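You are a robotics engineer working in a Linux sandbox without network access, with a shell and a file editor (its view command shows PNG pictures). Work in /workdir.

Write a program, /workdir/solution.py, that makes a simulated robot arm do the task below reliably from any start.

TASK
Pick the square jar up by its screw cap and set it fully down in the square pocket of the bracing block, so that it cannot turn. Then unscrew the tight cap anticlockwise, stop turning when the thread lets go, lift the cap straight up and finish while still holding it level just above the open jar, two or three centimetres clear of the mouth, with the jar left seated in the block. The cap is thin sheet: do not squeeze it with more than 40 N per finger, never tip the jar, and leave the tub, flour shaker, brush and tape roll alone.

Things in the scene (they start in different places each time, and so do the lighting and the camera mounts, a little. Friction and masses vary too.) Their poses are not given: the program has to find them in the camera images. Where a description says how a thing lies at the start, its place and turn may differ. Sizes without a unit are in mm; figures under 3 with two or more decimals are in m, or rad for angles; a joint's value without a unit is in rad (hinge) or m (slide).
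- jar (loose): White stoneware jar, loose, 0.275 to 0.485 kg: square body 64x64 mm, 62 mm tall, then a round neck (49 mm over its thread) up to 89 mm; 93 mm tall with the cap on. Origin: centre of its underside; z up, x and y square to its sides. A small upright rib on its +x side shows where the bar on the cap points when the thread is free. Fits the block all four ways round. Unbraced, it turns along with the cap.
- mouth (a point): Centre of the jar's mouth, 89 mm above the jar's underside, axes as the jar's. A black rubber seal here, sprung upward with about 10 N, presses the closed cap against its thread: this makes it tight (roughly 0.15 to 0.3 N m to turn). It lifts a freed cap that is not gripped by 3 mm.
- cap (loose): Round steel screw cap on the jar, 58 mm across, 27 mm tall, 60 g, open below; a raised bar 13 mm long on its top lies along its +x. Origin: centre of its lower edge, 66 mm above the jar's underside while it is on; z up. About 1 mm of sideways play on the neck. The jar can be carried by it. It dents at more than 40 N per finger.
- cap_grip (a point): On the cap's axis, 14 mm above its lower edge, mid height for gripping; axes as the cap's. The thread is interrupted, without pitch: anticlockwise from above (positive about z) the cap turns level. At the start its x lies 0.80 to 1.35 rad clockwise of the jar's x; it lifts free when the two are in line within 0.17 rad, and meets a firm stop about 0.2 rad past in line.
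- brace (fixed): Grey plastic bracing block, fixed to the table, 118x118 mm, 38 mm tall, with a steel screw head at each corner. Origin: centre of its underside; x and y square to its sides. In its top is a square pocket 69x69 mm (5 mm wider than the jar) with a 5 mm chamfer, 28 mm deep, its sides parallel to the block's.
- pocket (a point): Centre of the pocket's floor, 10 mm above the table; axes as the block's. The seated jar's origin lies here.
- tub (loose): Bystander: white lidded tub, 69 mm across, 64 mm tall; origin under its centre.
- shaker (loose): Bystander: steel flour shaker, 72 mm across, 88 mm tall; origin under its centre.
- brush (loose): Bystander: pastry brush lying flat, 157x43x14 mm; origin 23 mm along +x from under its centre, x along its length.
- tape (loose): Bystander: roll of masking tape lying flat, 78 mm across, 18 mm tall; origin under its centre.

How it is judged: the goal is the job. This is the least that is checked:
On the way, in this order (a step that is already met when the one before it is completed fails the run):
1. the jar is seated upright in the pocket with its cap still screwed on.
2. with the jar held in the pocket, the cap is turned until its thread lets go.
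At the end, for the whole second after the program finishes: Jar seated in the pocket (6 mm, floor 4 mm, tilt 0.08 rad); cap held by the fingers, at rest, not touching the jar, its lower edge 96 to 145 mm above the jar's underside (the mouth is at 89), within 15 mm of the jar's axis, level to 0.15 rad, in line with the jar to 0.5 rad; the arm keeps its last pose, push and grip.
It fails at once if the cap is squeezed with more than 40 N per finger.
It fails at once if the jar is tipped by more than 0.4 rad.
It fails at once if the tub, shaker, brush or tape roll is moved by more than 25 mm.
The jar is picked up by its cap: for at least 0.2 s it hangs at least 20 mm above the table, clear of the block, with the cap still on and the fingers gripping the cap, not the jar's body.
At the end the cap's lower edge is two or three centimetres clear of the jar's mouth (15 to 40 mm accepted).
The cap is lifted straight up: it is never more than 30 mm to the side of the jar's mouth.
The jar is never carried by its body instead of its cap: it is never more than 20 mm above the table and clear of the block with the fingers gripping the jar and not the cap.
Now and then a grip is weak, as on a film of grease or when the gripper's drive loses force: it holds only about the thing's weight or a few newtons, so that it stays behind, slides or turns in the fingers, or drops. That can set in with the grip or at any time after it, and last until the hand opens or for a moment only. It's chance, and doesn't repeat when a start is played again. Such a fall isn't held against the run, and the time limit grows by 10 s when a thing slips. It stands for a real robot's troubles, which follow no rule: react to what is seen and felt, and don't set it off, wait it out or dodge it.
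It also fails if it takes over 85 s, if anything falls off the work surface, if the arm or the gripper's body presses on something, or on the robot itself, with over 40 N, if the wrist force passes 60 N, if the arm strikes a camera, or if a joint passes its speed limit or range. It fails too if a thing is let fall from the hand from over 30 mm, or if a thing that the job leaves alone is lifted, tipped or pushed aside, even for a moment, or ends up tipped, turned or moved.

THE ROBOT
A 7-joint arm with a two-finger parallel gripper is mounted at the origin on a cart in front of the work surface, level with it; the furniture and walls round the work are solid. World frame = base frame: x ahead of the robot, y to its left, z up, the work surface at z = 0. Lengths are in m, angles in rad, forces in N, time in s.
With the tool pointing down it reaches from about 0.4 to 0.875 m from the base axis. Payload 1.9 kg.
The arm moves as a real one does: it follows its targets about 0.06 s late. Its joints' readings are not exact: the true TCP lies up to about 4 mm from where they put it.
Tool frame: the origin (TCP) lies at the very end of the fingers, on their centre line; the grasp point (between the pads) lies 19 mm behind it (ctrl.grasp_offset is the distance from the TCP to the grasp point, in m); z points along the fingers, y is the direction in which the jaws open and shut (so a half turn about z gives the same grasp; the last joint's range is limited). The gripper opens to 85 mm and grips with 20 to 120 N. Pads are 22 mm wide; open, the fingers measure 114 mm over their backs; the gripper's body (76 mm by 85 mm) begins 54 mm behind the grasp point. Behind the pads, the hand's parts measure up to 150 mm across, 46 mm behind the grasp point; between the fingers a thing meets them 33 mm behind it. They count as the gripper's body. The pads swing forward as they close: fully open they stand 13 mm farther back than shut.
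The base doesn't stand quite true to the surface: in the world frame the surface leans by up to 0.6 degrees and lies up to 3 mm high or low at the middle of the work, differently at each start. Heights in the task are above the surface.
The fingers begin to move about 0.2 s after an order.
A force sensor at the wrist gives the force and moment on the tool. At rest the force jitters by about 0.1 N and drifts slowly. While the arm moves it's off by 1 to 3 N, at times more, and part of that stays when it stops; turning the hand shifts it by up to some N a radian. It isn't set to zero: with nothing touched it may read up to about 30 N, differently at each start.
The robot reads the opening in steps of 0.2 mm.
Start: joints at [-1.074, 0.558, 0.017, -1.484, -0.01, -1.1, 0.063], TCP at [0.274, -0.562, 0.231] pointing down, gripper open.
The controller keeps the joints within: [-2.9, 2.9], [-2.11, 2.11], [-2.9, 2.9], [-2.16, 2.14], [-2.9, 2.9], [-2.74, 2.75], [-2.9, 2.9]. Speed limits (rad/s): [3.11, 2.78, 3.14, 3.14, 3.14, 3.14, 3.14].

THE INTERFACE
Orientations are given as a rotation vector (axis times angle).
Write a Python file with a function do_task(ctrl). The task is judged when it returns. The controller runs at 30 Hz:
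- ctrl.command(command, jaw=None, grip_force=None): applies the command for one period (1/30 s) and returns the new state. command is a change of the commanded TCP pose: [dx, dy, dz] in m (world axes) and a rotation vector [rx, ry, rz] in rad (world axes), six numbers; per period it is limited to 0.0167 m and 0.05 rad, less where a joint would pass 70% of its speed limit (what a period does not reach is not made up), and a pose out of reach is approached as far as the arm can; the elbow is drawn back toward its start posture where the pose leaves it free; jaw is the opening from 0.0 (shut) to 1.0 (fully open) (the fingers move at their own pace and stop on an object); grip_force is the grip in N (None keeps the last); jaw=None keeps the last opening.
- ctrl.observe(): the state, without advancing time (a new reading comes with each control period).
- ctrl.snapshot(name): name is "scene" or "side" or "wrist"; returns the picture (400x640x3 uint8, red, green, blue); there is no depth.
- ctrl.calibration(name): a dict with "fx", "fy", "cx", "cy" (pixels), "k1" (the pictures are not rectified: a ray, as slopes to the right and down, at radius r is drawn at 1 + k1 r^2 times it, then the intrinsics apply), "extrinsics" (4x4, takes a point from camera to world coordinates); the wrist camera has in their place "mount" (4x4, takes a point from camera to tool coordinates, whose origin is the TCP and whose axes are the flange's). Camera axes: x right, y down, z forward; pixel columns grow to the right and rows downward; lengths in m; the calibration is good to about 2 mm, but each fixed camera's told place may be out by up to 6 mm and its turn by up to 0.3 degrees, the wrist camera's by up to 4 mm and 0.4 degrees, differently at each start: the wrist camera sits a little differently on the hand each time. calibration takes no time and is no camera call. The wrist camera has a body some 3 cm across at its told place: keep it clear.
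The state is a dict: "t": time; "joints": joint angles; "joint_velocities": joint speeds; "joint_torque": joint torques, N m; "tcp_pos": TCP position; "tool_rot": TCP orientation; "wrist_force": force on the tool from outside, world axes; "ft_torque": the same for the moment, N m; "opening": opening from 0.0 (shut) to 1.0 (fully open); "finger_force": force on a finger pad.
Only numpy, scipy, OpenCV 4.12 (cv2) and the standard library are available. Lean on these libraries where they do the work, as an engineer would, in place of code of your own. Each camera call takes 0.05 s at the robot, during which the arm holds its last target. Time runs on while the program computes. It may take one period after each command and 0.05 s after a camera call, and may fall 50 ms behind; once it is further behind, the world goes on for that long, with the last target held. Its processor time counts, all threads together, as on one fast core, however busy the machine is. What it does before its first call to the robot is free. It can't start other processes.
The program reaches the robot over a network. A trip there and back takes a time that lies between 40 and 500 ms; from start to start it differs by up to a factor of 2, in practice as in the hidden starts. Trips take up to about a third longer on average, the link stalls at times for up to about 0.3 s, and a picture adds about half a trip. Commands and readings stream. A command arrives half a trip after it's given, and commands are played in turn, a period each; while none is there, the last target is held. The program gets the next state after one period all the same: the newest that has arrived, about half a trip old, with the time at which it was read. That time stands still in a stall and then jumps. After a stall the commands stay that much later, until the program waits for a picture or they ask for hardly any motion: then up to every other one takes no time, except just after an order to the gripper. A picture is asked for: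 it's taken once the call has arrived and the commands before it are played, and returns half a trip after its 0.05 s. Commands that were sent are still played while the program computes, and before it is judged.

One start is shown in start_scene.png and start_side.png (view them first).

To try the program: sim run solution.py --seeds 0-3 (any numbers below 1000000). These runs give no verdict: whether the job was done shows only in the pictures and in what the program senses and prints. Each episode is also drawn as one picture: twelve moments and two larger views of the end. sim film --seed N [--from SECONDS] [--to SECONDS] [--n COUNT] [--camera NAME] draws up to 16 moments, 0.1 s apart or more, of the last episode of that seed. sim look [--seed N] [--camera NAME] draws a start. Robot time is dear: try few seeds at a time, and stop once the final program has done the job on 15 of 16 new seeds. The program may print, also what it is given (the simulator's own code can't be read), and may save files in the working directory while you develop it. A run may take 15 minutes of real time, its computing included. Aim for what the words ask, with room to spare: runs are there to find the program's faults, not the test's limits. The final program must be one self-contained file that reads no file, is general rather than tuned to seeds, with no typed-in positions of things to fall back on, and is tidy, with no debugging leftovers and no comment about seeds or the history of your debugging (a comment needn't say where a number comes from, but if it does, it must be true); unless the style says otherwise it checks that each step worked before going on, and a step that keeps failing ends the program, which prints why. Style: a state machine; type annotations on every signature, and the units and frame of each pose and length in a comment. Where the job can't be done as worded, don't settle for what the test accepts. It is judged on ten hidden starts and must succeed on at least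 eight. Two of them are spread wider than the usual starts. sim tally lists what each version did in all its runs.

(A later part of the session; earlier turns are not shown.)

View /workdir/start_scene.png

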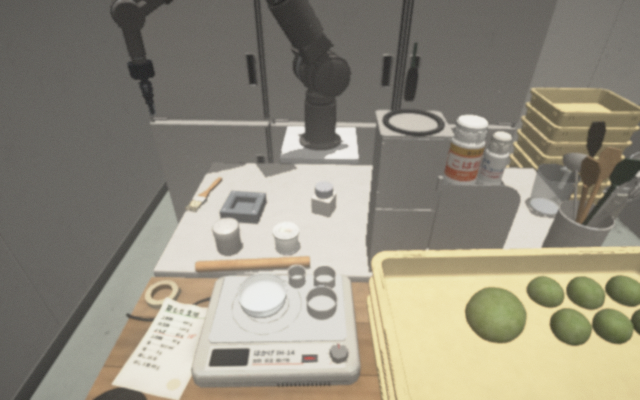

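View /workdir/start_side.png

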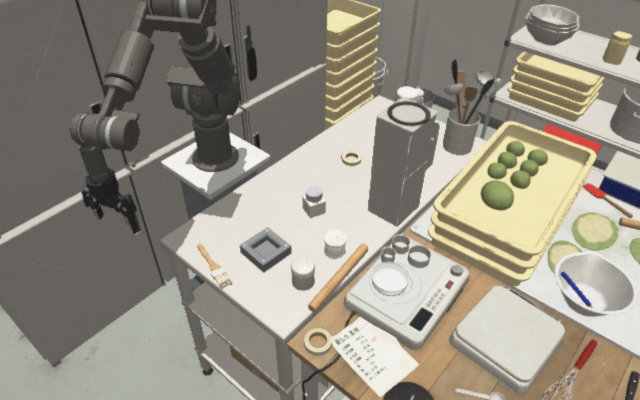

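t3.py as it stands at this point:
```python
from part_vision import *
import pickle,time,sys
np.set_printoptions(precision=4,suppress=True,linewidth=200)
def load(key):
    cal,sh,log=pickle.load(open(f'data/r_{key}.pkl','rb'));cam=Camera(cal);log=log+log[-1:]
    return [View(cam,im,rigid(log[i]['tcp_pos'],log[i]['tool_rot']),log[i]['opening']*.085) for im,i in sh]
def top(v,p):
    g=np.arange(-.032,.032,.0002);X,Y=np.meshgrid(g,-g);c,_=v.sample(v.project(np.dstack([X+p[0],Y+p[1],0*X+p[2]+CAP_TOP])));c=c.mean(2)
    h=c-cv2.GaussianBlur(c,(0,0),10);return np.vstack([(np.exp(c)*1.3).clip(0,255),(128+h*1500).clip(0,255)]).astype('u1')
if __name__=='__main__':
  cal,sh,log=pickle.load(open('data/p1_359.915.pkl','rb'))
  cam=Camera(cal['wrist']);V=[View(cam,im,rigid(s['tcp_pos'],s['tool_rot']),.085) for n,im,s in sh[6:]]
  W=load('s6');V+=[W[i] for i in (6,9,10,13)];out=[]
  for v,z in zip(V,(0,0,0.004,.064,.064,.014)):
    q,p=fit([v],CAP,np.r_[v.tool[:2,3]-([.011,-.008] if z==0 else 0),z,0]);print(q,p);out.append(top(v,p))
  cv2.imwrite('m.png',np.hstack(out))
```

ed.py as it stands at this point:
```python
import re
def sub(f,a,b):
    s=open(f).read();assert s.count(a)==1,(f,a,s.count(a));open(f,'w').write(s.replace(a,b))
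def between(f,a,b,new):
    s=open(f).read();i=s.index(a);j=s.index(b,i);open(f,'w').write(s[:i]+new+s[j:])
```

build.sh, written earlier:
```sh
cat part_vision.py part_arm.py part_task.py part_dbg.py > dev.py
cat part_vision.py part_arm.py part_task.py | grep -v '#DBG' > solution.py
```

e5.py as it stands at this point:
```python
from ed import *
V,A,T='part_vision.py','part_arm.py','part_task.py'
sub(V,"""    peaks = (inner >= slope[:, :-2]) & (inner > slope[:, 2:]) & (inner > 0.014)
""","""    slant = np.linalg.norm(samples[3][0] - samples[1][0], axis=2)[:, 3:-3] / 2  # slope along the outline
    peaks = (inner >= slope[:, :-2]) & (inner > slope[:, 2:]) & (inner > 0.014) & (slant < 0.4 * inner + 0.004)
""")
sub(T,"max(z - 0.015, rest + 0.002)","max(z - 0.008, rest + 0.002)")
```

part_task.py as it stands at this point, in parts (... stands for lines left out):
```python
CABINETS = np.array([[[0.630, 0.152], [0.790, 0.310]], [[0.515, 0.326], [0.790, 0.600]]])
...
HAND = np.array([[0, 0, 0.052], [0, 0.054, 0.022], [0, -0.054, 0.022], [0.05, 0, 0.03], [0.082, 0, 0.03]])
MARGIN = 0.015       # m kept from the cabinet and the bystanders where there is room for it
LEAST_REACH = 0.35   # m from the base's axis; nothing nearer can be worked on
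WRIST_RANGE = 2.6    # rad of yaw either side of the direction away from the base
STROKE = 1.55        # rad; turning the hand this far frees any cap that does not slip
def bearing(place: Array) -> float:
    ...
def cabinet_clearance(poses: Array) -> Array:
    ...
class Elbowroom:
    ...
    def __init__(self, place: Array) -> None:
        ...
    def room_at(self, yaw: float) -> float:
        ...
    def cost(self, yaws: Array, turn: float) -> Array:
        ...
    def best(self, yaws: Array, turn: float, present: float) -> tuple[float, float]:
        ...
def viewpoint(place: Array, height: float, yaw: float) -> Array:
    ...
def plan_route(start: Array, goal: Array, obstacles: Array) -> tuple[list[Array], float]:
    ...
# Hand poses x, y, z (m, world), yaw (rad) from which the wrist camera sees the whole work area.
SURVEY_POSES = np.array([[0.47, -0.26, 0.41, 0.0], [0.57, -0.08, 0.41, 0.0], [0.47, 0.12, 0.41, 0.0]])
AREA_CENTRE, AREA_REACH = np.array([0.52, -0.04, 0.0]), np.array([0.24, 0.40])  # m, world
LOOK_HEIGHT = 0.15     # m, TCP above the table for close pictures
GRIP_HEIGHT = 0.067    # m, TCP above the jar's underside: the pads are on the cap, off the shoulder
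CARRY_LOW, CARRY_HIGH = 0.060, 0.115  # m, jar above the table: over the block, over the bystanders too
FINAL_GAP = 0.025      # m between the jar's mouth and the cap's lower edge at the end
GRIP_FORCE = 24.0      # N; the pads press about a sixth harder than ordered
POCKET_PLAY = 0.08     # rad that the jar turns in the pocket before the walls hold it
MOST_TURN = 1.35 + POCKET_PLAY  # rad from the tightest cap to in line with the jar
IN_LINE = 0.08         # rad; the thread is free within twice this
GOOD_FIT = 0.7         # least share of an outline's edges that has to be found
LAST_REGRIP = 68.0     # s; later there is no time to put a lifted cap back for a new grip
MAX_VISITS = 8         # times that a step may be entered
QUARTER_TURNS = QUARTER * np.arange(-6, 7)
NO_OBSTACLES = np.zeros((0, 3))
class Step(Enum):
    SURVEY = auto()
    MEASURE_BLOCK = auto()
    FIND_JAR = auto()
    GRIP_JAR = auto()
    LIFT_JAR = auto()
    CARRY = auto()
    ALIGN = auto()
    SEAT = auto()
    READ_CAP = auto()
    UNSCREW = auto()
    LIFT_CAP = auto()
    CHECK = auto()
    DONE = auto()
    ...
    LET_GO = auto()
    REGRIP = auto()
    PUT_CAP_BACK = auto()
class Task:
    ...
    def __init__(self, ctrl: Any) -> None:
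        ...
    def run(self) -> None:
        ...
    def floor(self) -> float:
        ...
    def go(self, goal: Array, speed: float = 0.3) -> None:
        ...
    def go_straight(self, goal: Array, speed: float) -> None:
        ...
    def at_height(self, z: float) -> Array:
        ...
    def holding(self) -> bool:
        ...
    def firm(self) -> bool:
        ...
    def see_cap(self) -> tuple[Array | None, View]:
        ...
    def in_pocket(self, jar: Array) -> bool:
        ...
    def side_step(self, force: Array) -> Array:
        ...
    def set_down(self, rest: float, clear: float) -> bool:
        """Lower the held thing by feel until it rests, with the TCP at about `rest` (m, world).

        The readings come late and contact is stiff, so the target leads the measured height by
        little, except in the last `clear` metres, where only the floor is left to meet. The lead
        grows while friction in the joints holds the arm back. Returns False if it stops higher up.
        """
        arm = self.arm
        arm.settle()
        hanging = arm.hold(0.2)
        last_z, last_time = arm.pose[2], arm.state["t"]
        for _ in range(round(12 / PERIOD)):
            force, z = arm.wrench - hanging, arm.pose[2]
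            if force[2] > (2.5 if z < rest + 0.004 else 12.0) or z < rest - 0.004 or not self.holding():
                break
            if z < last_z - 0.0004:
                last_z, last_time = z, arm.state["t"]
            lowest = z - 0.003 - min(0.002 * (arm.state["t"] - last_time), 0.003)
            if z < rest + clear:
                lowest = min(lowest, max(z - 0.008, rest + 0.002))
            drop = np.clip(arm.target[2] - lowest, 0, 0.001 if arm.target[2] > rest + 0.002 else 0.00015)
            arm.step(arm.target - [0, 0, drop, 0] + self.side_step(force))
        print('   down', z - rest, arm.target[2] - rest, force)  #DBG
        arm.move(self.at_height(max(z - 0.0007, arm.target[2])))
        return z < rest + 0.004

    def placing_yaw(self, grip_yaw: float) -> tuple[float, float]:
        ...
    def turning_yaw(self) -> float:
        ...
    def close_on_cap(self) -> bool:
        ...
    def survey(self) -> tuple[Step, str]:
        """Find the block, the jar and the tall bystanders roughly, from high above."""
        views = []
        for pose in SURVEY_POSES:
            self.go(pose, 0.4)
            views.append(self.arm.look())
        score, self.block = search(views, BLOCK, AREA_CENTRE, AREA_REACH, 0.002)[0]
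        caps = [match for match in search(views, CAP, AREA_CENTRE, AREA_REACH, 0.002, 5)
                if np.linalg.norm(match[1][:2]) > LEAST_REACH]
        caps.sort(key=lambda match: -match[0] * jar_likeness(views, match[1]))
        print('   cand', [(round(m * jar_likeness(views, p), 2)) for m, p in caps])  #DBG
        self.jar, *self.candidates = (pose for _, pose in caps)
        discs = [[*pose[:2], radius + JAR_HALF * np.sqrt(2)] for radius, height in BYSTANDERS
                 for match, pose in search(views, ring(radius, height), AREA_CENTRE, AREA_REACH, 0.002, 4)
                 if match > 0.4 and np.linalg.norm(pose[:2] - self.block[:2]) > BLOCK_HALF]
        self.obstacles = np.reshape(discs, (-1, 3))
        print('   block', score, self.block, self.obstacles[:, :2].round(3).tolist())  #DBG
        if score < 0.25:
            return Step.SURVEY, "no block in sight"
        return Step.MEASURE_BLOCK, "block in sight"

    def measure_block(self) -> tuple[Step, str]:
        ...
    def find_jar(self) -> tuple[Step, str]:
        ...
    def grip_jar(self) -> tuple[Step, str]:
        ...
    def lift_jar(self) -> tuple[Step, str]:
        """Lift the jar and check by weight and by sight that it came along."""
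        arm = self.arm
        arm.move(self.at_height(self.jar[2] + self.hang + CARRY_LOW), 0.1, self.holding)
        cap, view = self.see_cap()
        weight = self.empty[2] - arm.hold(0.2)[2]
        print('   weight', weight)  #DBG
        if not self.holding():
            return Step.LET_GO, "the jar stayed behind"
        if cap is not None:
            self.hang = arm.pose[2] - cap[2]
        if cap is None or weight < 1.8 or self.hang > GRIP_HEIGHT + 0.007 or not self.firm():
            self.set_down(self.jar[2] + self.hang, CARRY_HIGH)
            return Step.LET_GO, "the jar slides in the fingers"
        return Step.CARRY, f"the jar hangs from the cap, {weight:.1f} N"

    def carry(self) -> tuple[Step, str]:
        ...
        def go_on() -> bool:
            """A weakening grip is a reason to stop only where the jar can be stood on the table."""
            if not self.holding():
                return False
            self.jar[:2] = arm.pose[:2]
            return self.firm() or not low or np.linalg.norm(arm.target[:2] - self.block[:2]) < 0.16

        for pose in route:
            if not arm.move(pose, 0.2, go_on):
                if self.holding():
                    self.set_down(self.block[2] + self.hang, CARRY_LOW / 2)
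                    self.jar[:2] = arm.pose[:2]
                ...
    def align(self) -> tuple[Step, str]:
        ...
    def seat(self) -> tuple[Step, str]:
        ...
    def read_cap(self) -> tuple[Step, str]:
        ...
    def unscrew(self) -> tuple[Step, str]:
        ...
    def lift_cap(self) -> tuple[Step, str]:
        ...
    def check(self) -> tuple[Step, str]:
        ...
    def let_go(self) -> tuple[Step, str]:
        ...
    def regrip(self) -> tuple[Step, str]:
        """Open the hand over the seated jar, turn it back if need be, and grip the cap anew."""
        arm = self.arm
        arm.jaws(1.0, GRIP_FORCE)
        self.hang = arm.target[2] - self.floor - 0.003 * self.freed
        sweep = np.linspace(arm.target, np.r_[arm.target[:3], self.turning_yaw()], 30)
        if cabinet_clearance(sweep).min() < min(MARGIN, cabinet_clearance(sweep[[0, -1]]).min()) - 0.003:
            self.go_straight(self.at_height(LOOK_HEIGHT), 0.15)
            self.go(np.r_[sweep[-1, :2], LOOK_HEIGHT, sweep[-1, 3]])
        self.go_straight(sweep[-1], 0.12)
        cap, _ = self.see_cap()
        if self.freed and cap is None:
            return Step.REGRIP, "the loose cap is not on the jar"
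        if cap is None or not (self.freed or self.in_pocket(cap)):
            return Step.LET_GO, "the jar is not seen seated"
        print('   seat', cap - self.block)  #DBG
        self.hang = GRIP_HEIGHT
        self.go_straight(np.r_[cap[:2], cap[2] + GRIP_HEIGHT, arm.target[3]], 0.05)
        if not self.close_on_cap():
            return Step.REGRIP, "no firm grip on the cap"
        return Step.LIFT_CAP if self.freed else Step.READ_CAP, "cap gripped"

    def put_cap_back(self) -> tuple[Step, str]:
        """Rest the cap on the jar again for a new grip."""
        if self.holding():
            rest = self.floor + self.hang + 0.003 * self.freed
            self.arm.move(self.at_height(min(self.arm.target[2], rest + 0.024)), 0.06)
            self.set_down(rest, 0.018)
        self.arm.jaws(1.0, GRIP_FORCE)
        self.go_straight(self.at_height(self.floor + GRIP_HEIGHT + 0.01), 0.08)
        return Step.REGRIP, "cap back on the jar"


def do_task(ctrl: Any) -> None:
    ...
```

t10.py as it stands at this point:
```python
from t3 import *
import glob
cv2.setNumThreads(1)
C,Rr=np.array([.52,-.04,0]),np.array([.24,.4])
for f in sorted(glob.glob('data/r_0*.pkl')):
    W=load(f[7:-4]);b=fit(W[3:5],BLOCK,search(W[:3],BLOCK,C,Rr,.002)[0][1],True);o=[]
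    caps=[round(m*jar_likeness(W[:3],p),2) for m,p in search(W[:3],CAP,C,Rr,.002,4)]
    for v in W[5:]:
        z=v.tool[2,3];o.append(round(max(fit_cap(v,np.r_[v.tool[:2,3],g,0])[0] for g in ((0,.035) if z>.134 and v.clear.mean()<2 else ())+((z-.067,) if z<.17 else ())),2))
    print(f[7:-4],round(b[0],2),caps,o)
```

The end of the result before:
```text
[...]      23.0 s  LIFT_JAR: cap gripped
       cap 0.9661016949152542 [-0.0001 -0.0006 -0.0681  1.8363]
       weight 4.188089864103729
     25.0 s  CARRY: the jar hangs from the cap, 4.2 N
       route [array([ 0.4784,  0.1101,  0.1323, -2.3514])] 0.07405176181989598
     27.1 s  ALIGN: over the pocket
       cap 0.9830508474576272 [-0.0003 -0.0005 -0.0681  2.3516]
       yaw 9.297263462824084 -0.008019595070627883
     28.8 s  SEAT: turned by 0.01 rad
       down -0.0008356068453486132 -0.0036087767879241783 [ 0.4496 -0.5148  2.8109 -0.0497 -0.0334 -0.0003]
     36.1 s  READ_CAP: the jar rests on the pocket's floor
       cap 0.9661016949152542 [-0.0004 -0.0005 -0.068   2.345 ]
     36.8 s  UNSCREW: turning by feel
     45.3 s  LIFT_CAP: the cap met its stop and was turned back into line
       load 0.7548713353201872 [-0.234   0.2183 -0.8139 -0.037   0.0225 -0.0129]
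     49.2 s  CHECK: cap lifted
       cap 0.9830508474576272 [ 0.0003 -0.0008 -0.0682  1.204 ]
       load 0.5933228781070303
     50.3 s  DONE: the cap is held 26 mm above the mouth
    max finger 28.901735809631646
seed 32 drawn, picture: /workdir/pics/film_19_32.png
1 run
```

```bash
cd /workdir; cat > t12.py <<'E'
from t3 import *
import glob
C,Rr=np.array([.52,-.04,0]),np.array([.24,.4])
for f in sorted(glob.glob('data/r_*.pkl')):
    if '359' in f: continue
    W=load(f[7:-4])[:3]
    rivals=[m for b in BYSTANDERS for m in search(W,ring(*b),C,Rr,.002,4)];o=[]
    for m,p in search(W,CAP,C,Rr,.002,4):
        r=max([s for s,q in rivals if np.linalg.norm(q[:2]-p[:2])<.03]+[m]);l=m*jar_likeness(W,p)
        o.append((round(l*(m/r)**3,2),round(l,2),round(m/r,2),p[:2].round(2).tolist()))
    print(f[7:-4],sorted(o)[::-1][:3])
log=pickle.load(open('data/r_00237.pkl','rb'))[2]
print([(round(l['t'],1),round(l['finger_force'],1)) for l in log if l['finger_force']>31][::10])
E
python3 t12.py
```

```text
00236 [(1.4, 1.4, 1.0, [0.58, -0.27]), (0.09, 0.21, 0.76, [0.68, -0.22]), (0.06, 0.06, 1.0, [0.29, 0.19])]
00237 [(0.28, 0.29, 0.99, [0.4, -0.23]), (0.23, 0.27, 0.95, [0.67, -0.28]), (0.03, 0.08, 0.72, [0.47, 0.26])]
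00241 [(1.43, 1.43, 1.0, [0.44, 0.07]), (0.07, 0.2, 0.7, [0.63, -0.27]), (0.04, 0.04, 1.0, [0.39, 0.16])]
00250 [(0.96, 0.96, 1.0, [0.57, 0.17]), (0.05, 0.15, 0.69, [0.65, -0.25]), (0.01, 0.03, 0.75, [0.47, 0.31])]
00277 [(0.69, 0.69, 1.0, [0.46, 0.09]), (0.05, 0.14, 0.73, [0.65, -0.22]), (0.01, 0.05, 0.6, [0.41, 0.31])]
00287 [(0.41, 0.41, 1.0, [0.42, 0.07]), (0.07, 0.17, 0.72, [0.67, -0.25]), (0.01, 0.03, 0.74, [0.41, 0.3])]
00289 [(0.68, 0.68, 1.0, [0.43, -0.13]), (0.02, 0.02, 1.0, [0.31, 0.03]), (0.01, 0.02, 0.71, [0.45, 0.33])]
00293 [(0.76, 0.76, 1.0, [0.47, -0.13]), (0.01, 0.06, 0.6, [0.67, -0.21]), (0.01, 0.04, 0.66, [0.45, 0.28])]
00301 [(1.04, 1.04, 1.0, [0.49, -0.16]), (0.12, 0.12, 1.0, [0.67, -0.24]), (0.02, 0.05, 0.73, [0.67, -0.28])]
00321 [(0.46, 0.46, 1.0, [0.38, -0.17]), (0.12, 0.2, 0.85, [0.68, -0.25]), (0.01, 0.04, 0.69, [0.44, 0.3])]
00351 [(0.65, 0.65, 1.0, [0.42, 0.05]), (0.02, 0.07, 0.68, [0.64, -0.27]), (0.02, 0.02, 1.0, [0.46, -0.21])]
s6 [(0.72, 0.82, 0.96, [0.52, 0.24]), (0.04, 0.04, 1.0, [0.28, 0.2]), (0.02, 0.08, 0.65, [0.56, -0.09])]
[(53.9, 33.7), (54.2, 33.7), (54.6, 33.7), (55.7, 33.7), (56.0, 33.7), (56.4, 33.7), (56.7, 33.7), (57.1, 33.7), (57.3, 33.7), (57.7, 33.7), (58.0, 33.7), (58.4, 33.7), (58.7, 33.7), (59.0, 33.7), (59.4, 33.7), (59.7, 33.7), (60.1, 33.7), (60.3, 33.7), (60.7, 33.7), (61.1, 33.7), (61.4, 33.7), (61.7, 33.7), (62.0, 33.7), (62.4, 33.7), (62.7, 34.9), (63.7, 35.0), (64.0, 35.1), (64.4, 35.5), (64.7, 35.5), (65.0, 35.4), (65.4, 35.3), (65.7, 35.2), (66.0, 35.2), (66.4, 35.2), (66.7, 35.2), (67.9, 35.1), (68.2, 35.1), (68.5, 34.9), (68.9, 34.4), (69.2, 34.0), (69.5, 34.0), (69.9, 34.1), (70.2, 34.1), (70.5, 34.1), (70.8, 34.1), (71.2, 34.1), (71.5, 34.1), (82.6, 31.0)]
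```

```bash
cd /workdir; cat > e7.py <<'E'
from ed import *
V,A,T='part_vision.py','part_arm.py','part_task.py'
between(T,"        caps = [match for","        print('   block', score",'''        rims = [(match, pose, radius) for radius, height in BYSTANDERS
                for match, pose in search(views, ring(radius, height), AREA_CENTRE, AREA_REACH, 0.002, 4)]
        self.obstacles = np.reshape([[*pose[:2], radius + JAR_HALF * np.sqrt(2)] for match, pose, radius in rims
                                     if match > 0.4 and np.linalg.norm(pose[:2] - self.block[:2]) > BLOCK_HALF], (-1, 3))

        def merit(cap: tuple[float, Array]) -> float:
            """A round thing counts for less if a bystander's rim fits it better than the cap's."""
            rival = max([cap[0]] + [match for match, pose, _ in rims if np.linalg.norm(pose[:2] - cap[1][:2]) < 0.03])
            return cap[0] * (cap[0] / rival) ** 3 * jar_likeness(views, cap[1])

        caps = [cap for cap in search(views, CAP, AREA_CENTRE, AREA_REACH, 0.002, 5)
                if np.linalg.norm(cap[1][:2]) > LEAST_REACH]
        if score < 0.25 or not caps:
            return Step.SURVEY, "block or jar not in sight"
        self.jar, *self.candidates = (pose for _, pose in sorted(caps, key=merit, reverse=True))
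''')
sub(T,"""        if score < 0.25:
            return Step.SURVEY, "no block in sight"
        return Step.MEASURE_BLOCK, "block in sight"
""","""        return Step.MEASURE_BLOCK, "block and jar in sight"
""")
sub(T,"GRIP_FORCE = 24.0      # N; the pads press about a sixth harder than ordered","GRIP_FORCE = 22.0      # N; the pads can press half as hard again as ordered")
sub(T,"lowest = z - 0.003 - min(0.002 * (arm.state[\"t\"] - last_time), 0.003)","lowest = z - (0.004 if z > rest + 0.006 else 0.003) - min(0.002 * (arm.state[\"t\"] - last_time), 0.002)")
sub(T,"""                    self.set_down(self.block[2] + self.hang, CARRY_LOW / 2)
""","""                    self.set_down((self.jar[2] + self.block[2]) / 2 + self.hang, CARRY_HIGH)
""")
sub(T,"            self.set_down(self.jar[2] + self.hang, CARRY_HIGH)\n","            self.set_down(self.jar[2] + self.hang, CARRY_HIGH)\n")
sub(T,"""        arm = self.arm
        arm.settle()
        hanging = arm.hold(0.2)
""","""        arm = self.arm
        if arm.target[2] < rest + clear:
            arm.move(self.at_height(min(arm.target[2], rest + MOST_SLIDE)), 0.08)
        arm.settle()
        hanging = arm.hold(0.2)
""")
sub(T,"""            rest = self.floor + self.hang + 0.003 * self.freed
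            self.arm.move(self.at_height(min(self.arm.target[2], rest + 0.024)), 0.06)
            self.set_down(rest, 0.018)
""","""            self.set_down(self.floor + self.hang + CAP_POP * self.freed, CARRY_HIGH)
""")
sub(T,"self.floor - 0.003 * self.freed","self.floor - CAP_POP * self.freed")
sub(T,"POCKET_PLAY =","MOST_SLIDE = 0.024     # m that the cap can slide down the pads before it drops\nCAP_POP = 0.003        # m that the seal lifts a freed cap\nPOCKET_PLAY =")
E
python3 e7.py; sh build.sh; cat > t13.py <<'E'
import pickle,glob,numpy as np
for f in sorted(glob.glob('data/r_0*.pkl')):
    log=pickle.load(open(f,'rb'))[2];ff=np.array([l['finger_force'] for l in log]);c=np.array([l['cum'] for l in log]);z=np.array([l['tcp_pos'][2] for l in log])
    T=np.array([l['ft_torque'][2] for l in log]);F=np.array([l['wrist_force'] for l in log])
    i=np.flatnonzero((np.diff(c[:,5])>.003)&(ff[1:]>10)&(z[1:]<.09))
    if len(i):print(f,'Tz',(T[i[0]:i[-1]+10]-T[i[0]]).min().round(2),'dF',np.ptp(F[i[0]:i[-1]+10],axis=0).round(1))
E
python3 t13.py; sim run dev.py --seeds 100-107 > o2.txt; grep -E "^seed|peaks|^ +[0-9.]+ s|Gave|max f|load|Error|Trace" o2.txt | cut -c1-130
```

```text
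data/r_00236.pkl Tz -0.07 dF [5.2 4.  6.5]
data/r_00237.pkl Tz -0.1 dF [4.3 5.1 9.6]
data/r_00241.pkl Tz -0.1 dF [2.4 3.7 5. ]
data/r_00250.pkl Tz -0.14 dF [ 3.3  3.5 13.9]
data/r_00277.pkl Tz -0.07 dF [ 6.7  8.1 19. ]
data/r_00287.pkl Tz -0.09 dF [5.6 5.8 8.3]
data/r_00289.pkl Tz -0.08 dF [4.2 3.1 3. ]
data/r_00293.pkl Tz -0.17 dF [12.2  8.6 23.9]
data/r_00301.pkl Tz -1.38 dF [ 5.8 10.5  7.4]
data/r_00321.pkl Tz -0.09 dF [4.4 3.4 4.4]
data/r_00351.pkl Tz -0.1 dF [4.4 4.1 5.7]
seed 100: ran (48.23 s, 1.1 s of it while the program computed)
  peaks (forces smoothed over 0.04 s; joint_speed as a share of its limit): {'wrist_N': 16.18, 'joint_speed': 0.35}
      0.0 s  SURVEY: start
      8.8 s  MEASURE_BLOCK: block and jar in sight
     16.1 s  FIND_JAR: block at [ 0.512 -0.158  0.     1.017]
     19.6 s  GRIP_JAR: jar at [ 0.4    0.199  0.002 -0.07 ]
     24.5 s  LIFT_JAR: cap gripped
     26.7 s  CARRY: the jar hangs from the cap, 3.8 N
     29.5 s  ALIGN: over the pocket
     31.1 s  SEAT: turned by -0.01 rad
     36.8 s  READ_CAP: the jar rests on the pocket's floor
     37.4 s  UNSCREW: 1.08 rad to go
     40.8 s  READ_CAP: turned by 1.08 rad
     41.8 s  LIFT_CAP: the cap is in line with the jar to 0.02 rad
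       load 0.7088443555732482 [ 0.2386 -0.0089 -0.8672  0.0385  0.0124  0.0358]
     45.2 s  CHECK: cap lifted
       load 0.6357311987231693
     46.6 s  DONE: the cap is held 27 mm above the mouth
    max finger 27.390275850193575
seed 101: ran (64.12 s, 1.42 s of it while the program computed)
  peaks (forces smoothed over 0.04 s; joint_speed as a share of its limit): {'wrist_N': 14.92, 'joint_speed': 0.37}
      0.0 s  SURVEY: start
      8.0 s  MEASURE_BLOCK: block and jar in sight
     14.8 s  FIND_JAR: block at [0.564 0.205 0.    0.114]
     18.2 s  GRIP_JAR: jar at [ 0.483 -0.195 -0.001 -0.192]
     27.8 s  LIFT_JAR: cap gripped
     30.2 s  CARRY: the jar hangs from the cap, 5.0 N
     33.3 s  ALIGN: over the pocket
     34.9 s  SEAT: turned by -0.01 rad
     40.7 s  READ_CAP: the jar rests on the pocket's floor
     41.5 s  UNSCREW: 1.19 rad to go
     43.1 s  READ_CAP: turned by 0.49 rad
     43.9 s  REGRIP: no room to turn from here
     48.6 s  READ_CAP: cap gripped
     49.3 s  UNSCREW: 0.68 rad to go
     51.0 s  READ_CAP: turned by 0.52 rad
     51.7 s  REGRIP: no room to turn from here
     56.0 s  READ_CAP: cap gripped
     56.7 s  UNSCREW: 0.14 rad to go
     57.5 s  READ_CAP: turned by 0.14 rad
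     58.3 s  LIFT_CAP: the cap is in line with the jar to 0.00 rad
       load 0.9596206957188604 [ 1.4257  2.3168 -0.9519  0.4116 -0.2647  0.1308]
     61.2 s  CHECK: cap lifted
       load 0.3703698081316027
     62.5 s  DONE: the cap is held 26 mm above the mouth
    max finger 27.161978823132813
seed 102: ran (58.55 s, 2.62 s of it while the program computed)
  peaks (forces smoothed over 0.04 s; joint_speed as a share of its limit): {'wrist_N': 2.88, 'joint_speed': 0.47}
      0.0 s  SURVEY: start
      8.4 s  MEASURE_BLOCK: block and jar in sight
     16.3 s  FIND_JAR: block at [ 0.535 -0.227 -0.005  1.328]
     19.5 s  FIND_JAR: no jar there
     22.9 s  FIND_JAR: no jar there
     25.6 s  FIND_JAR: no jar there
     27.4 s  FIND_JAR: no jar there
     31.3 s  SURVEY: no upright jar in sight
     39.7 s  MEASURE_BLOCK: block and jar in sight
     47.6 s  FIND_JAR: block at [ 0.535 -0.227 -0.005  1.328]
     50.7 s  FIND_JAR: no jar there
     54.0 s  FIND_JAR: no jar there
    Gave up: FIND_JAR keeps being needed (no jar there)
    max finger 0.0
seed 103: ran (46.1 s, 0.93 s of it while the program computed)
  peaks (forces smoothed over 0.04 s; joint_speed as a share of its limit): {'wrist_N': 17.21, 'joint_speed': 0.35}
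      0.0 s  SURVEY: start
      8.6 s  MEASURE_BLOCK: block and jar in sight
     15.2 s  FIND_JAR: block at [ 0.548  0.019 -0.001  0.429]
     18.1 s  GRIP_JAR: jar at [ 0.501 -0.262 -0.    -0.524]
     22.9 s  LIFT_JAR: cap gripped
     25.2 s  CARRY: the jar hangs from the cap, 3.1 N
     27.4 s  ALIGN: over the pocket
     28.9 s  SEAT: turned by -0.01 rad
     34.9 s  READ_CAP: the jar rests on the pocket's floor
     35.6 s  UNSCREW: 1.19 rad to go
     38.9 s  READ_CAP: turned by 1.19 rad
     39.9 s  LIFT_CAP: the cap is in line with the jar to 0.00 rad
       load 0.7756451677344387 [-0.0225  0.1555 -0.1728 -0.2241  0.0002  0.0147]
     43.0 s  CHECK: cap lifted
       load 0.6934632940898844
     44.4 s  DONE: the cap is held 27 mm above the mouth
    max finger 28.738977797729603
seed 104: ran (50.66 s, 1.23 s of it while the program computed)
  peaks (forces smoothed over 0.04 s; joint_speed as a share of its limit): {'wrist_N': 19.17, 'joint_speed': 0.36}
      0.0 s  SURVEY: start
      8.9 s  MEASURE_BLOCK: block and jar in sight
     17.0 s  FIND_JAR: block at [ 0.594 -0.255 -0.     1.12 ]
     20.6 s  GRIP_JAR: jar at [ 0.521  0.126 -0.001  0.017]
     25.6 s  LIFT_JAR: cap gripped
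     27.9 s  CARRY: the jar hangs from the cap, 5.3 N
     31.8 s  ALIGN: over the pocket
     33.5 s  SEAT: turned by 0.00 rad
     39.7 s  READ_CAP: the jar rests on the pocket's floor
     40.5 s  UNSCREW: 1.01 rad to go
     43.5 s  READ_CAP: turned by 1.01 rad
     44.3 s  LIFT_CAP: the cap is in line with the jar to -0.00 rad
       load 0.9295139088151121 [-0.7082 -0.123  -0.8102 -0.1769  0.1575  0.0338]
     47.6 s  CHECK: cap lifted
       load 0.9694425440888823
     49.0 s  DONE: the cap is held 27 mm above the mouth
    max finger 29.62350034795236
seed 105: ran (47.23 s, 1.19 s of it while the program computed)
  peaks (forces smoothed over 0.04 s; joint_speed as a share of its limit): {'wrist_N': 12.7, 'joint_speed': 0.34}
      0.0 s  SURVEY: start
      8.7 s  MEASURE_BLOCK: block and jar in sight
     15.8 s  FIND_JAR: block at [ 0.454 -0.099  0.004  0.013]
     18.8 s  GRIP_JAR: jar at [ 0.476  0.116  0.003 -0.576]
     24.1 s  LIFT_JAR: cap gripped
     26.4 s  CARRY: the jar hangs from the cap, 4.7 N
     28.0 s  ALIGN: over the pocket
     29.6 s  SEAT: turned by 0.01 rad
     35.7 s  READ_CAP: the jar rests on the pocket's floor
     36.5 s  UNSCREW: 1.31 rad to go
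     39.8 s  READ_CAP: turned by 1.31 rad
     41.0 s  LIFT_CAP: the cap is in line with the jar to 0.01 rad
       load 0.9479052021630476 [-1.6773 -1.3548 -0.6593  0.3381 -0.2015 -0.1385]
     44.1 s  CHECK: cap lifted
       load 0.8441927725155871
     45.6 s  DONE: the cap is held 27 mm above the mouth
    max finger 27.213954155322426
seed 106: ran (39.92 s, 1.23 s of it while the program computed)
  peaks (forces smoothed over 0.04 s; joint_speed as a share of its limit): {'wrist_N': 12.02, 'joint_speed': 0.33}
      0.0 s  SURVEY: start
      8.0 s  MEASURE_BLOCK: block and jar in sight
     14.0 s  FIND_JAR: block at [ 0.434 -0.027  0.002  1.525]
     16.5 s  GRIP_JAR: jar at [ 0.497 -0.247 -0.002  0.698]
     20.8 s  LIFT_JAR: cap gripped
     23.0 s  CARRY: the jar hangs from the cap, 3.4 N
     24.8 s  ALIGN: over the pocket
     26.0 s  SEAT: turned by -0.12 rad
     30.6 s  READ_CAP: the jar rests on the pocket's floor
     31.3 s  UNSCREW: 0.89 rad to go
     33.6 s  READ_CAP: turned by 0.89 rad
     34.2 s  LIFT_CAP: the cap is in line with the jar to 0.02 rad
       load 0.5712574214009686 [-0.8608  0.2741 -0.6628  0.0001  0.1125  0.0029]
     37.2 s  CHECK: cap lifted
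       load 0.6637490437888272
     38.4 s  DONE: the cap is held 26 mm above the mouth
    max finger 35.56222552084364
seed 107: ran (44.03 s, 1.1 s of it while the program computed)
  peaks (forces smoothed over 0.04 s; joint_speed as a share of its limit): {'wrist_N': 17.55, 'joint_speed': 0.35}
      0.0 s  SURVEY: start
      7.1 s  MEASURE_BLOCK: block and jar in sight
     14.8 s  FIND_JAR: block at [ 0.478 -0.255 -0.     0.285]
     17.8 s  GRIP_JAR: jar at [ 0.443  0.092 -0.005 -0.541]
     22.3 s  LIFT_JAR: cap gripped
     24.4 s  CARRY: the jar hangs from the cap, 4.7 N
     27.0 s  ALIGN: over the pocket
     28.4 s  SEAT: turned by 0.01 rad
     33.4 s  READ_CAP: the jar rests on the pocket's floor
     34.1 s  UNSCREW: 1.41 rad to go
     37.6 s  READ_CAP: turned by 1.41 rad
     38.5 s  LIFT_CAP: the cap is in line with the jar to -0.00 rad
       load 1.0135030308476014 [-0.3372  0.6997 -1.0673 -0.075   0.1558 -0.0768]
     41.5 s  CHECK: cap lifted
       load 0.9861051424936864
     42.5 s  DONE: the cap is held 27 mm above the mouth
    max finger 28.366241017756693
seed 100 drawn, picture: /workdir/pics/film_27_100.png
seed 101 drawn, picture: /workdir/pics/film_27_101.png
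seed 102 drawn, picture: /workdir/pics/film_27_102.png
seed 103 drawn, picture: /workdir/pics/film_27_103.png
seed 104 drawn, picture: /workdir/pics/film_27_104.png
seed 105 drawn, picture: /workdir/pics/film_27_105.png
seed 106 drawn, picture: /workdir/pics/film_27_106.png
seed 107 drawn, picture: /workdir/pics/film_27_107.png
```

```bash
cd /workdir; awk '/^seed 102: /,/^seed 103: /' o2.txt | cut -c1-200| head -40; awk '/^seed 106: /,/^seed 107: /' o2.txt | cut -c1-150; k=$(awk '/^seed 106: /,/^seed 107: /' o2.txt | grep key | awk '{print $2}'); python3 plot.py $k 480 1050; cp m.png p.png; k=$(awk '/^seed 102: /,/^seed 103: /' o2.txt | grep key | awk '{print $2}'); python3 plot.py $k 0 100;  python3 -c "
import cv2;a=cv2.imread('m2.png');cv2.imwrite('m2.png',a[:1200])"
```

View /workdir/m2.png

View /workdir/p.png

```text
seed 102: ran (58.55 s, 2.62 s of it while the program computed)
  peaks (forces smoothed over 0.04 s; joint_speed as a share of its limit): {'wrist_N': 2.88, 'joint_speed': 0.47}
  printed:
    key 00253
      0.0 s  SURVEY: start
       block 0.809003472328186 [ 0.534 -0.228  0.     1.309] [[0.678, 0.046], [0.662, -0.246], [0.452, 0.298], [0.44, 0.006], [0.676, 0.042], [0.66, -0.242], [0.45, 0.008]]
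      8.4 s  MEASURE_BLOCK: block and jar in sight
       block 0.9348958333333334 [ 0.5346 -0.2272 -0.0053  1.3283] [-0.0012  0.0001 -0.0001] 1.55
     16.3 s  FIND_JAR: block at [ 0.535 -0.227 -0.005  1.328]
       jar 0.9305555555555556 1.6490645426089816 [ 0.4463  0.0059 -0.0078  0.2094]
       jar 0.5138888888888888 1.7948059718313352 [ 0.3737 -0.0723 -0.0157 -0.3491]
     19.5 s  FIND_JAR: no jar there
       jar 0.6666666666666666 1.401022473008513 [ 0.6524 -0.2437 -0.0148 -0.0175]
       jar 0.5972222222222222 2.4538609586195568 [ 0.6577 -0.2556 -0.0007  0.6109]
     22.9 s  FIND_JAR: no jar there
       jar 0.6944444444444444 1.4443889583868612 [ 0.6722  0.0331  0.0007 -0.733 ]
       jar 0.6111111111111112 3.8499475075394933 [ 0.6594  0.0097 -0.0141  0.2094]
     25.6 s  FIND_JAR: no jar there
       jar 0.5972222222222222 3.496501722074281 [0.6786 0.0356 0.0061 0.7505]
       jar 0.30985915492957744 2.574817750781236 [ 0.725   0.0773 -0.0067  0.1222]
     27.4 s  FIND_JAR: no jar there
       jar 0.9583333333333334 1.3151476657397496 [0.442  0.2997 0.0086 0.5934]
       jar 0.5138888888888888 2.4815346866542565 [ 0.491   0.2871 -0.01    0.6458]
     31.3 s  SURVEY: no upright jar in sight
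       block 0.7520695328712463 [ 0.532 -0.226  0.     1.309] [[0.676, 0.046], [0.658, -0.246], [0.452, 0.298], [0.438, 0.006], [0.674, 0.042], [0.658, -0.238], [0.448, 0.008]]
     39.7 s  MEASURE_BLOCK: block and jar in sight
       block 0.9453125 [ 0.5347 -0.2272 -0.0053  1.3277] [-0.0012  0.0002 -0.0001] 1.55
     47.6 s  FIND_JAR: block at [ 0.535 -0.227 -0.005  1.328]
       jar 0.9305555555555556 1.586734894981634 [ 0.4474  0.0061 -0.0071  0.192 ]
       jar 0.4166666666666667 1.9053035218405519 [ 0.3744 -0.0728 -0.0016 -0.3142]
     50.7 s  FIND_JAR: no jar there
       jar 0.6111111111111112 1.8732514644761513 [ 0.6523 -0.2436 -0.0149 -0.0349]
       jar 0.5 2.266694789733254 [ 0.6368 -0.2731 -0.0146 -0.2443]
     54.0 s  FIND_JAR: no jar there
       jar 0.5972222222222222 1.9761099530496833 [0.6755 0.035  0.0039 0.7156]
       jar 0.35714285714285715 3.219583786273329 [ 0.7227  0.0761 -0.0008  0.0873]
    Gave up: FIND_JAR keeps being needed (no jar there)
    max finger 0.0
seed 103: ran (46.1 s, 0.93 s of it while the program computed)
seed 106: ran (39.92 s, 1.23 s of it while the program computed)
  peaks (forces smoothed over 0.04 s; joint_speed as a share of its limit): {'wrist_N': 12.02, 'joint_speed': 0.33}
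  printed:
    key 00306
      0.0 s  SURVEY: start
       block 0.6103630065917969 [ 0.432  -0.024   0.      1.5053] [[0.678, -0.22], [0.646, -0.056], [0.378, 0.338], [0.49, -0.252], [0.644, -0.056], [
      8.0 s  MEASURE_BLOCK: block and jar in sight
       block 0.984375 [ 0.4342 -0.0267  0.0016  1.525 ] [ 0.0001 -0.0004  0.    ] 1.55
     14.0 s  FIND_JAR: block at [ 0.434 -0.027  0.002  1.525]
       jar 0.9722222222222222 7.202855590472006 [ 0.4966 -0.2469 -0.0018  0.6981]
     16.5 s  GRIP_JAR: jar at [ 0.497 -0.247 -0.002  0.698]
       jar 0.9583333333333334 [ 0.4994 -0.2487  0.0012 -0.0014] (9.01310425354504, 0.6981317007977239)
     20.8 s  LIFT_JAR: cap gripped
       cap 0.9166666666666666 [ 0.      0.     -0.0685  1.9013]
       weight 3.4497791963516917
     23.0 s  CARRY: the jar hangs from the cap, 3.4 N
       route [array([ 0.4342, -0.0267,  0.1301, -2.6453])] 0.10105862340774932
     24.8 s  ALIGN: over the pocket
       cap 1.0 [ 0.0005  0.     -0.0737  2.6451]
       yaw 11.204799359789494 0.11556590068658679
     26.0 s  SEAT: turned by -0.12 rad
       down -0.0009606299071323043 -0.003399999999999903 [ 0.7402 -0.1753  4.1913  0.0333 -0.0608 -0.0189]
     30.6 s  READ_CAP: the jar rests on the pocket's floor
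       cap 0.967741935483871 [ 0.0005  0.     -0.0737  2.761 ]
       marks [(31.2, 0.79), (15.8, 0.72), (21.8, 0.72)]
     31.3 s  UNSCREW: 0.89 rad to go
     33.6 s  READ_CAP: turned by 0.89 rad
       cap 0.967741935483871 [ 0.0003  0.0003 -0.0735  1.8746]
       marks [(41.0, 0.09), (23.7, 0.02), (29.7, 0.02)]
     34.2 s  LIFT_CAP: the cap is in line with the jar to 0.02 rad
       load 0.5712574214009686 [-0.8608  0.2741 -0.6628  0.0001  0.1125  0.0029]
     37.2 s  CHECK: cap lifted
       cap 0.967741935483871 [ 0.0003  0.0005 -0.0737  1.872 ]
       load 0.6637490437888272
     38.4 s  DONE: the cap is held 26 mm above the mouth
    max finger 35.56222552084364
seed 107: ran (44.03 s, 1.1 s of it while the program computed)
```

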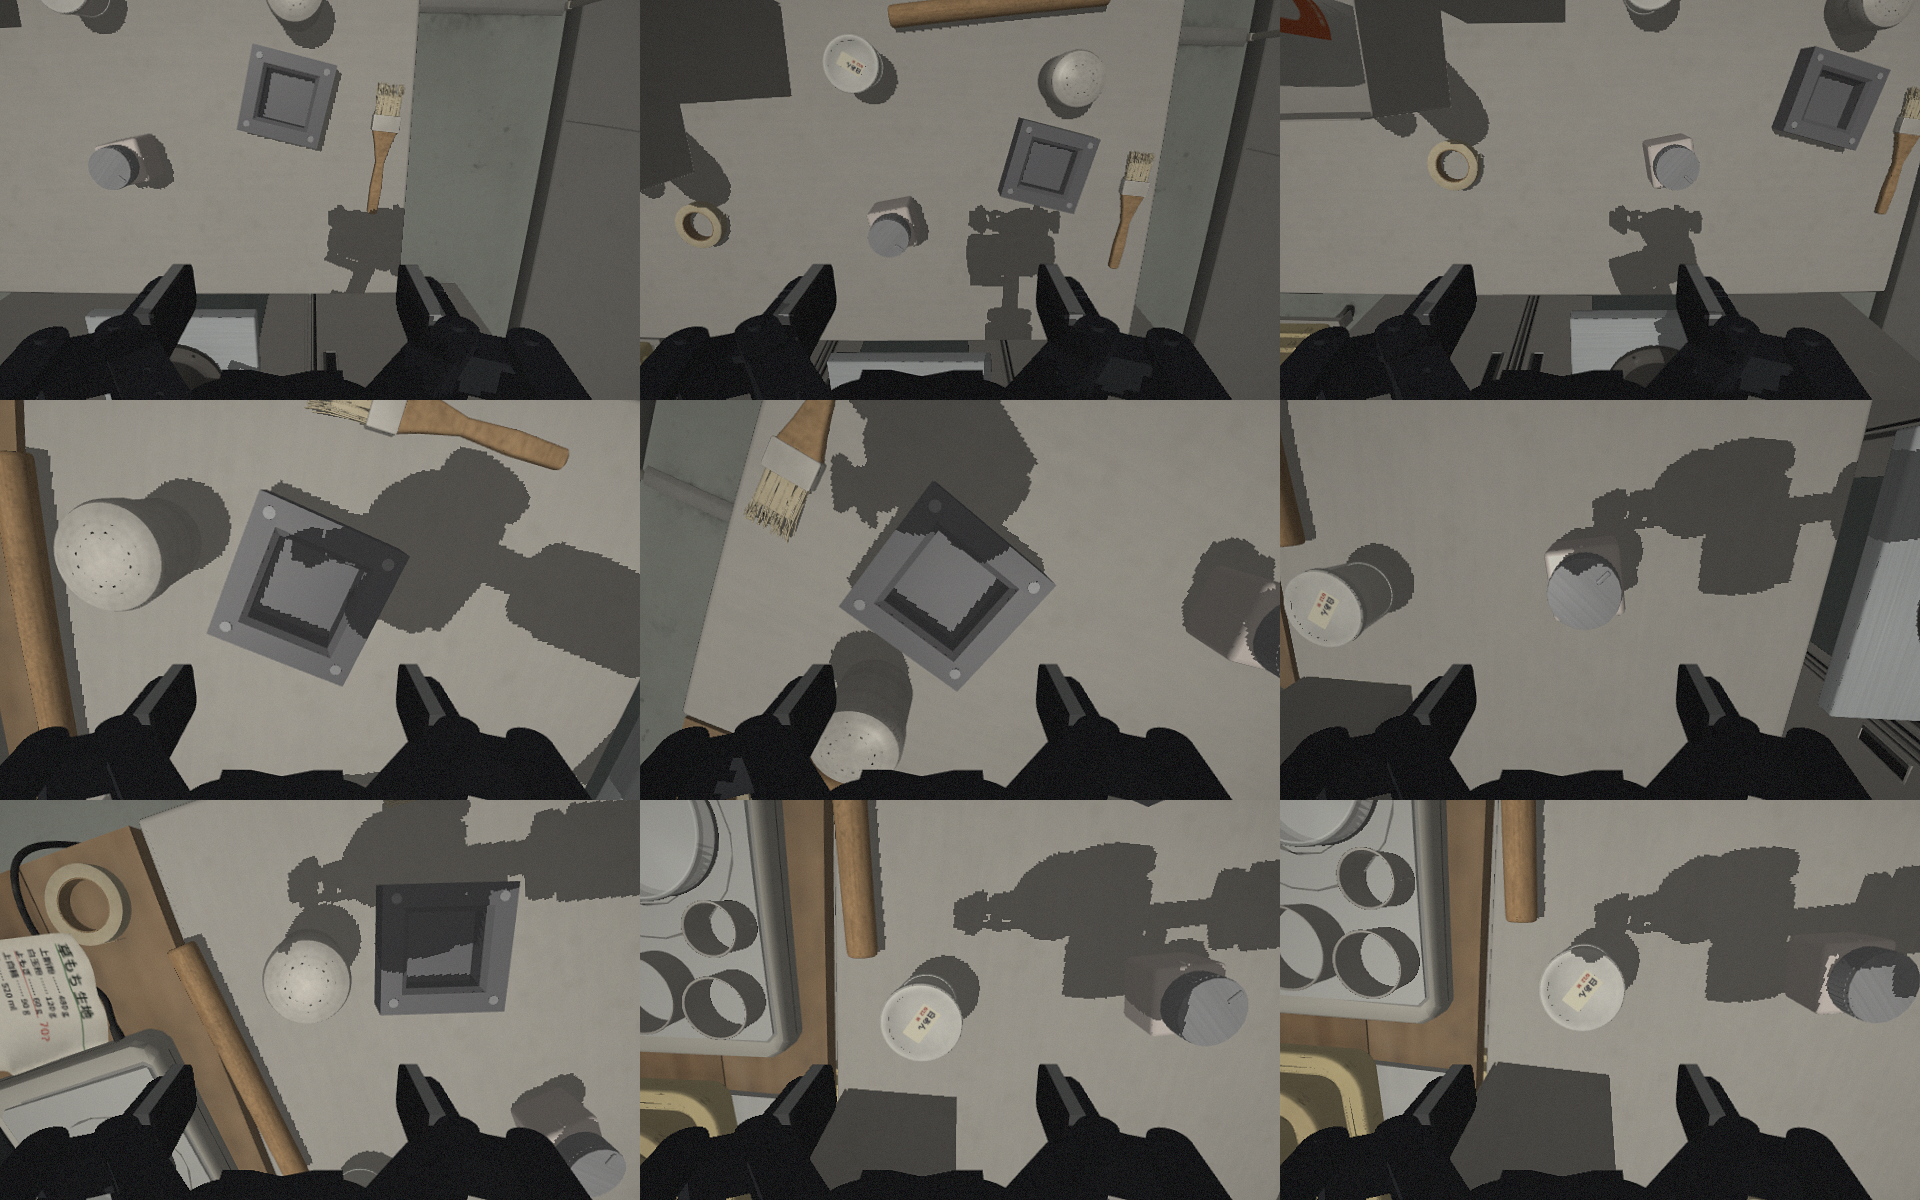

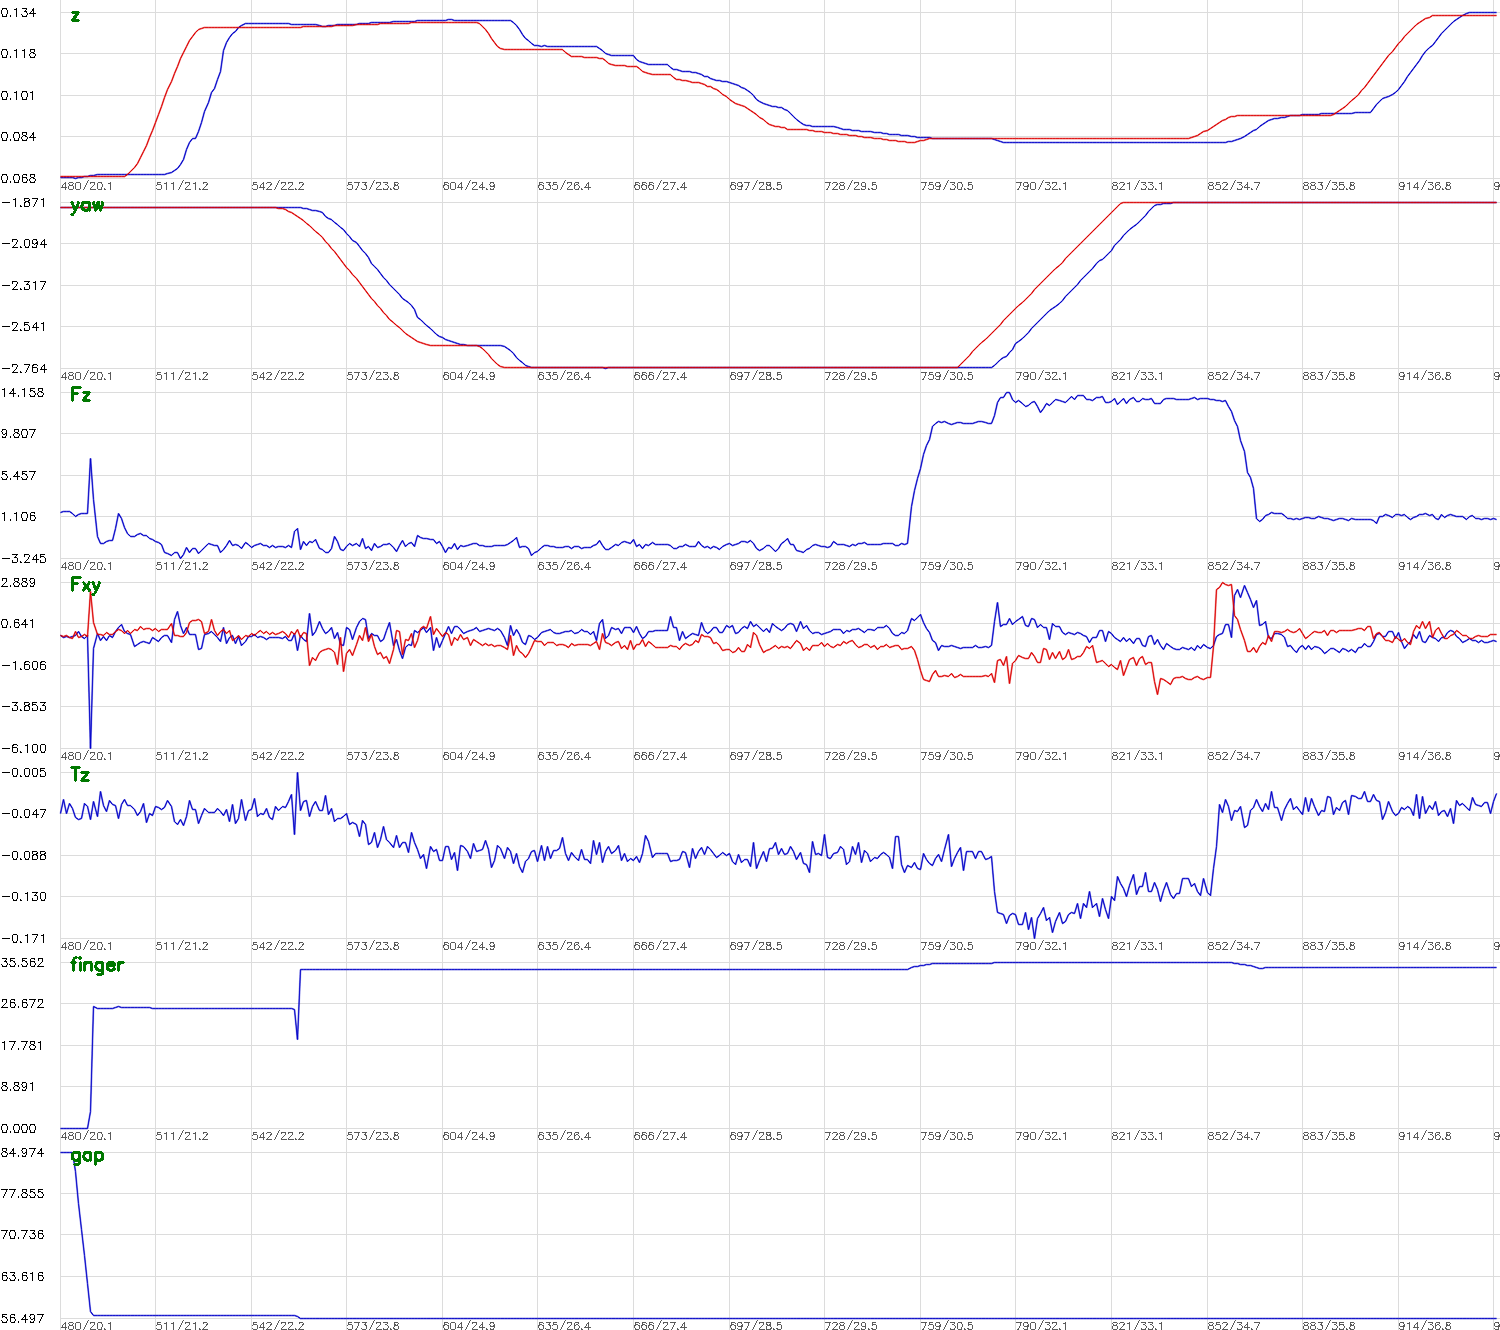

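```bash
cd /workdir; cat > t14.py <<'E'
from t3 import *
import glob,io,contextlib
C,Rr=np.array([.52,-.04,0]),np.array([.24,.4])
def cy(v,p):
    with contextlib.redirect_stdout(io.StringIO()):return round(cap_yaw(v,p)[0],1)
for f in sorted(glob.glob('data/r_0*.pkl')):
    W=load(f[7:-4]);fit(W[3:5],BLOCK,search(W[:3],BLOCK,C,Rr,.002)[0][1],True)
    for v in [v for v in W[5:11] if v.tool[2,3]>.2]:
        m,g=search([v],CAP,np.r_[v.tool[:2,3],0],np.full(2,.07),.0015)[0];q,p=fit_cap(v,g)
        print(f[7:-4],round(q,2),p[:3],'marks',cy(v,p),'single',np.round(jar_yaw([v],p),2),'all',np.round(jar_yaw(W[:5]+[v],p),2))
E
python3 t14.py
```

```text
00236 0.9 [ 0.5782 -0.2654 -0.0012] marks 18.9 single [ 4.01 -0.42] all [ 5.15 -0.42]
00237 0.65 [ 0.6732 -0.293   0.0088] marks 6.6 single [1.61 0.47] all [1.39 0.45]
00237 0.93 [ 0.4025 -0.2251 -0.0017] marks 17.3 single [10.85  0.03] all [5.25 0.03]
00237 0.93 [ 0.4406 -0.1446 -0.0012] marks 16.7 single [7.39 0.02] all [6.52 0.02]
00241 0.93 [ 0.4408  0.0683 -0.0033] marks 29.6 single [5.49 0.17] all [6.54 0.17]
00242 0.9 [ 0.5212  0.1262 -0.0006] marks 30.6 single [4.43 0.02] all [4.95 0.02]
00250 1.0 [ 0.5733  0.1679 -0.0014] marks 27.1 single [6.95 0.1 ] all [5.42 0.09]
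00253 0.93 [ 0.4463  0.006  -0.008 ] marks 31.1 single [1.63 0.21] all [3.39 0.19]
00253 0.71 [ 0.6542 -0.2486  0.0081] marks 2.9 single [5.34 0.65] all [1.84 0.77]
00253 0.67 [ 0.6719  0.0335 -0.0001] marks 6.5 single [ 1.44 -0.73] all [1.85 0.12]
00253 0.61 [0.6781 0.0344 0.0069] marks 4.7 single [3.26 0.73] all [1.91 0.49]
00253 0.96 [0.4419 0.2996 0.0086] marks 2.8 single [1.32 0.59] all [1.26 0.59]
00253 0.47 [ 0.5293 -0.2364  0.0007] marks 4.9 single [12.   -0.24] all [13.35 -0.24]
00256 0.94 [ 0.3992  0.2    -0.0014] marks 8.6 single [ 5.66 -0.07] all [ 4.88 -0.07]
00277 0.97 [ 0.4599  0.091  -0.0034] marks 25.5 single [ 7.74 -0.16] all [ 5.39 -0.16]
00277 0.57 [ 0.5119 -0.0363  0.0072] marks 17.0 single [ 2.09 -0.03] all [4.76 0.1 ]
00284 0.97 [ 0.4429  0.0917 -0.0044] marks 19.5 single [15.81 -0.54] all [ 7.33 -0.54]
00285 0.89 [0.4761 0.1165 0.0028] marks 9.1 single [ 8.73 -0.58] all [ 6.28 -0.58]
00287 0.64 [ 0.6714 -0.256   0.0131] marks 5.3 single [2.24 0.09] all [ 1.55 -0.42]
00287 0.96 [0.4285 0.0657 0.0028] marks 17.2 single [ 4.67 -0.72] all [ 3.05 -0.72]
00289 0.97 [ 0.4292 -0.131  -0.0033] marks 8.0 single [13.86  0.44] all [7.52 0.44]
00292 0.88 [ 0.483  -0.1954  0.    ] marks 14.9 single [10.93 -0.19] all [ 6.97 -0.19]
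00293 0.96 [ 0.4687 -0.1268 -0.0002] marks 27.0 single [ 7.42 -0.02] all [ 4.78 -0.02]
00301 0.9 [ 0.4983 -0.1629  0.0027] marks 11.3 single [18.67  0.3 ] all [7.85 0.3 ]
00306 0.96 [ 0.4963 -0.2472 -0.0019] marks 23.1 single [7.25 0.7 ] all [5.24 0.72]
00321 0.9 [ 0.384  -0.168  -0.0037] marks 15.7 single [ 5.17 -0.4 ] all [ 4.97 -0.38]
00351 0.94 [ 0.4261  0.0412 -0.0024] marks 23.1 single [20.8   0.72] all [5.23 0.72]
```

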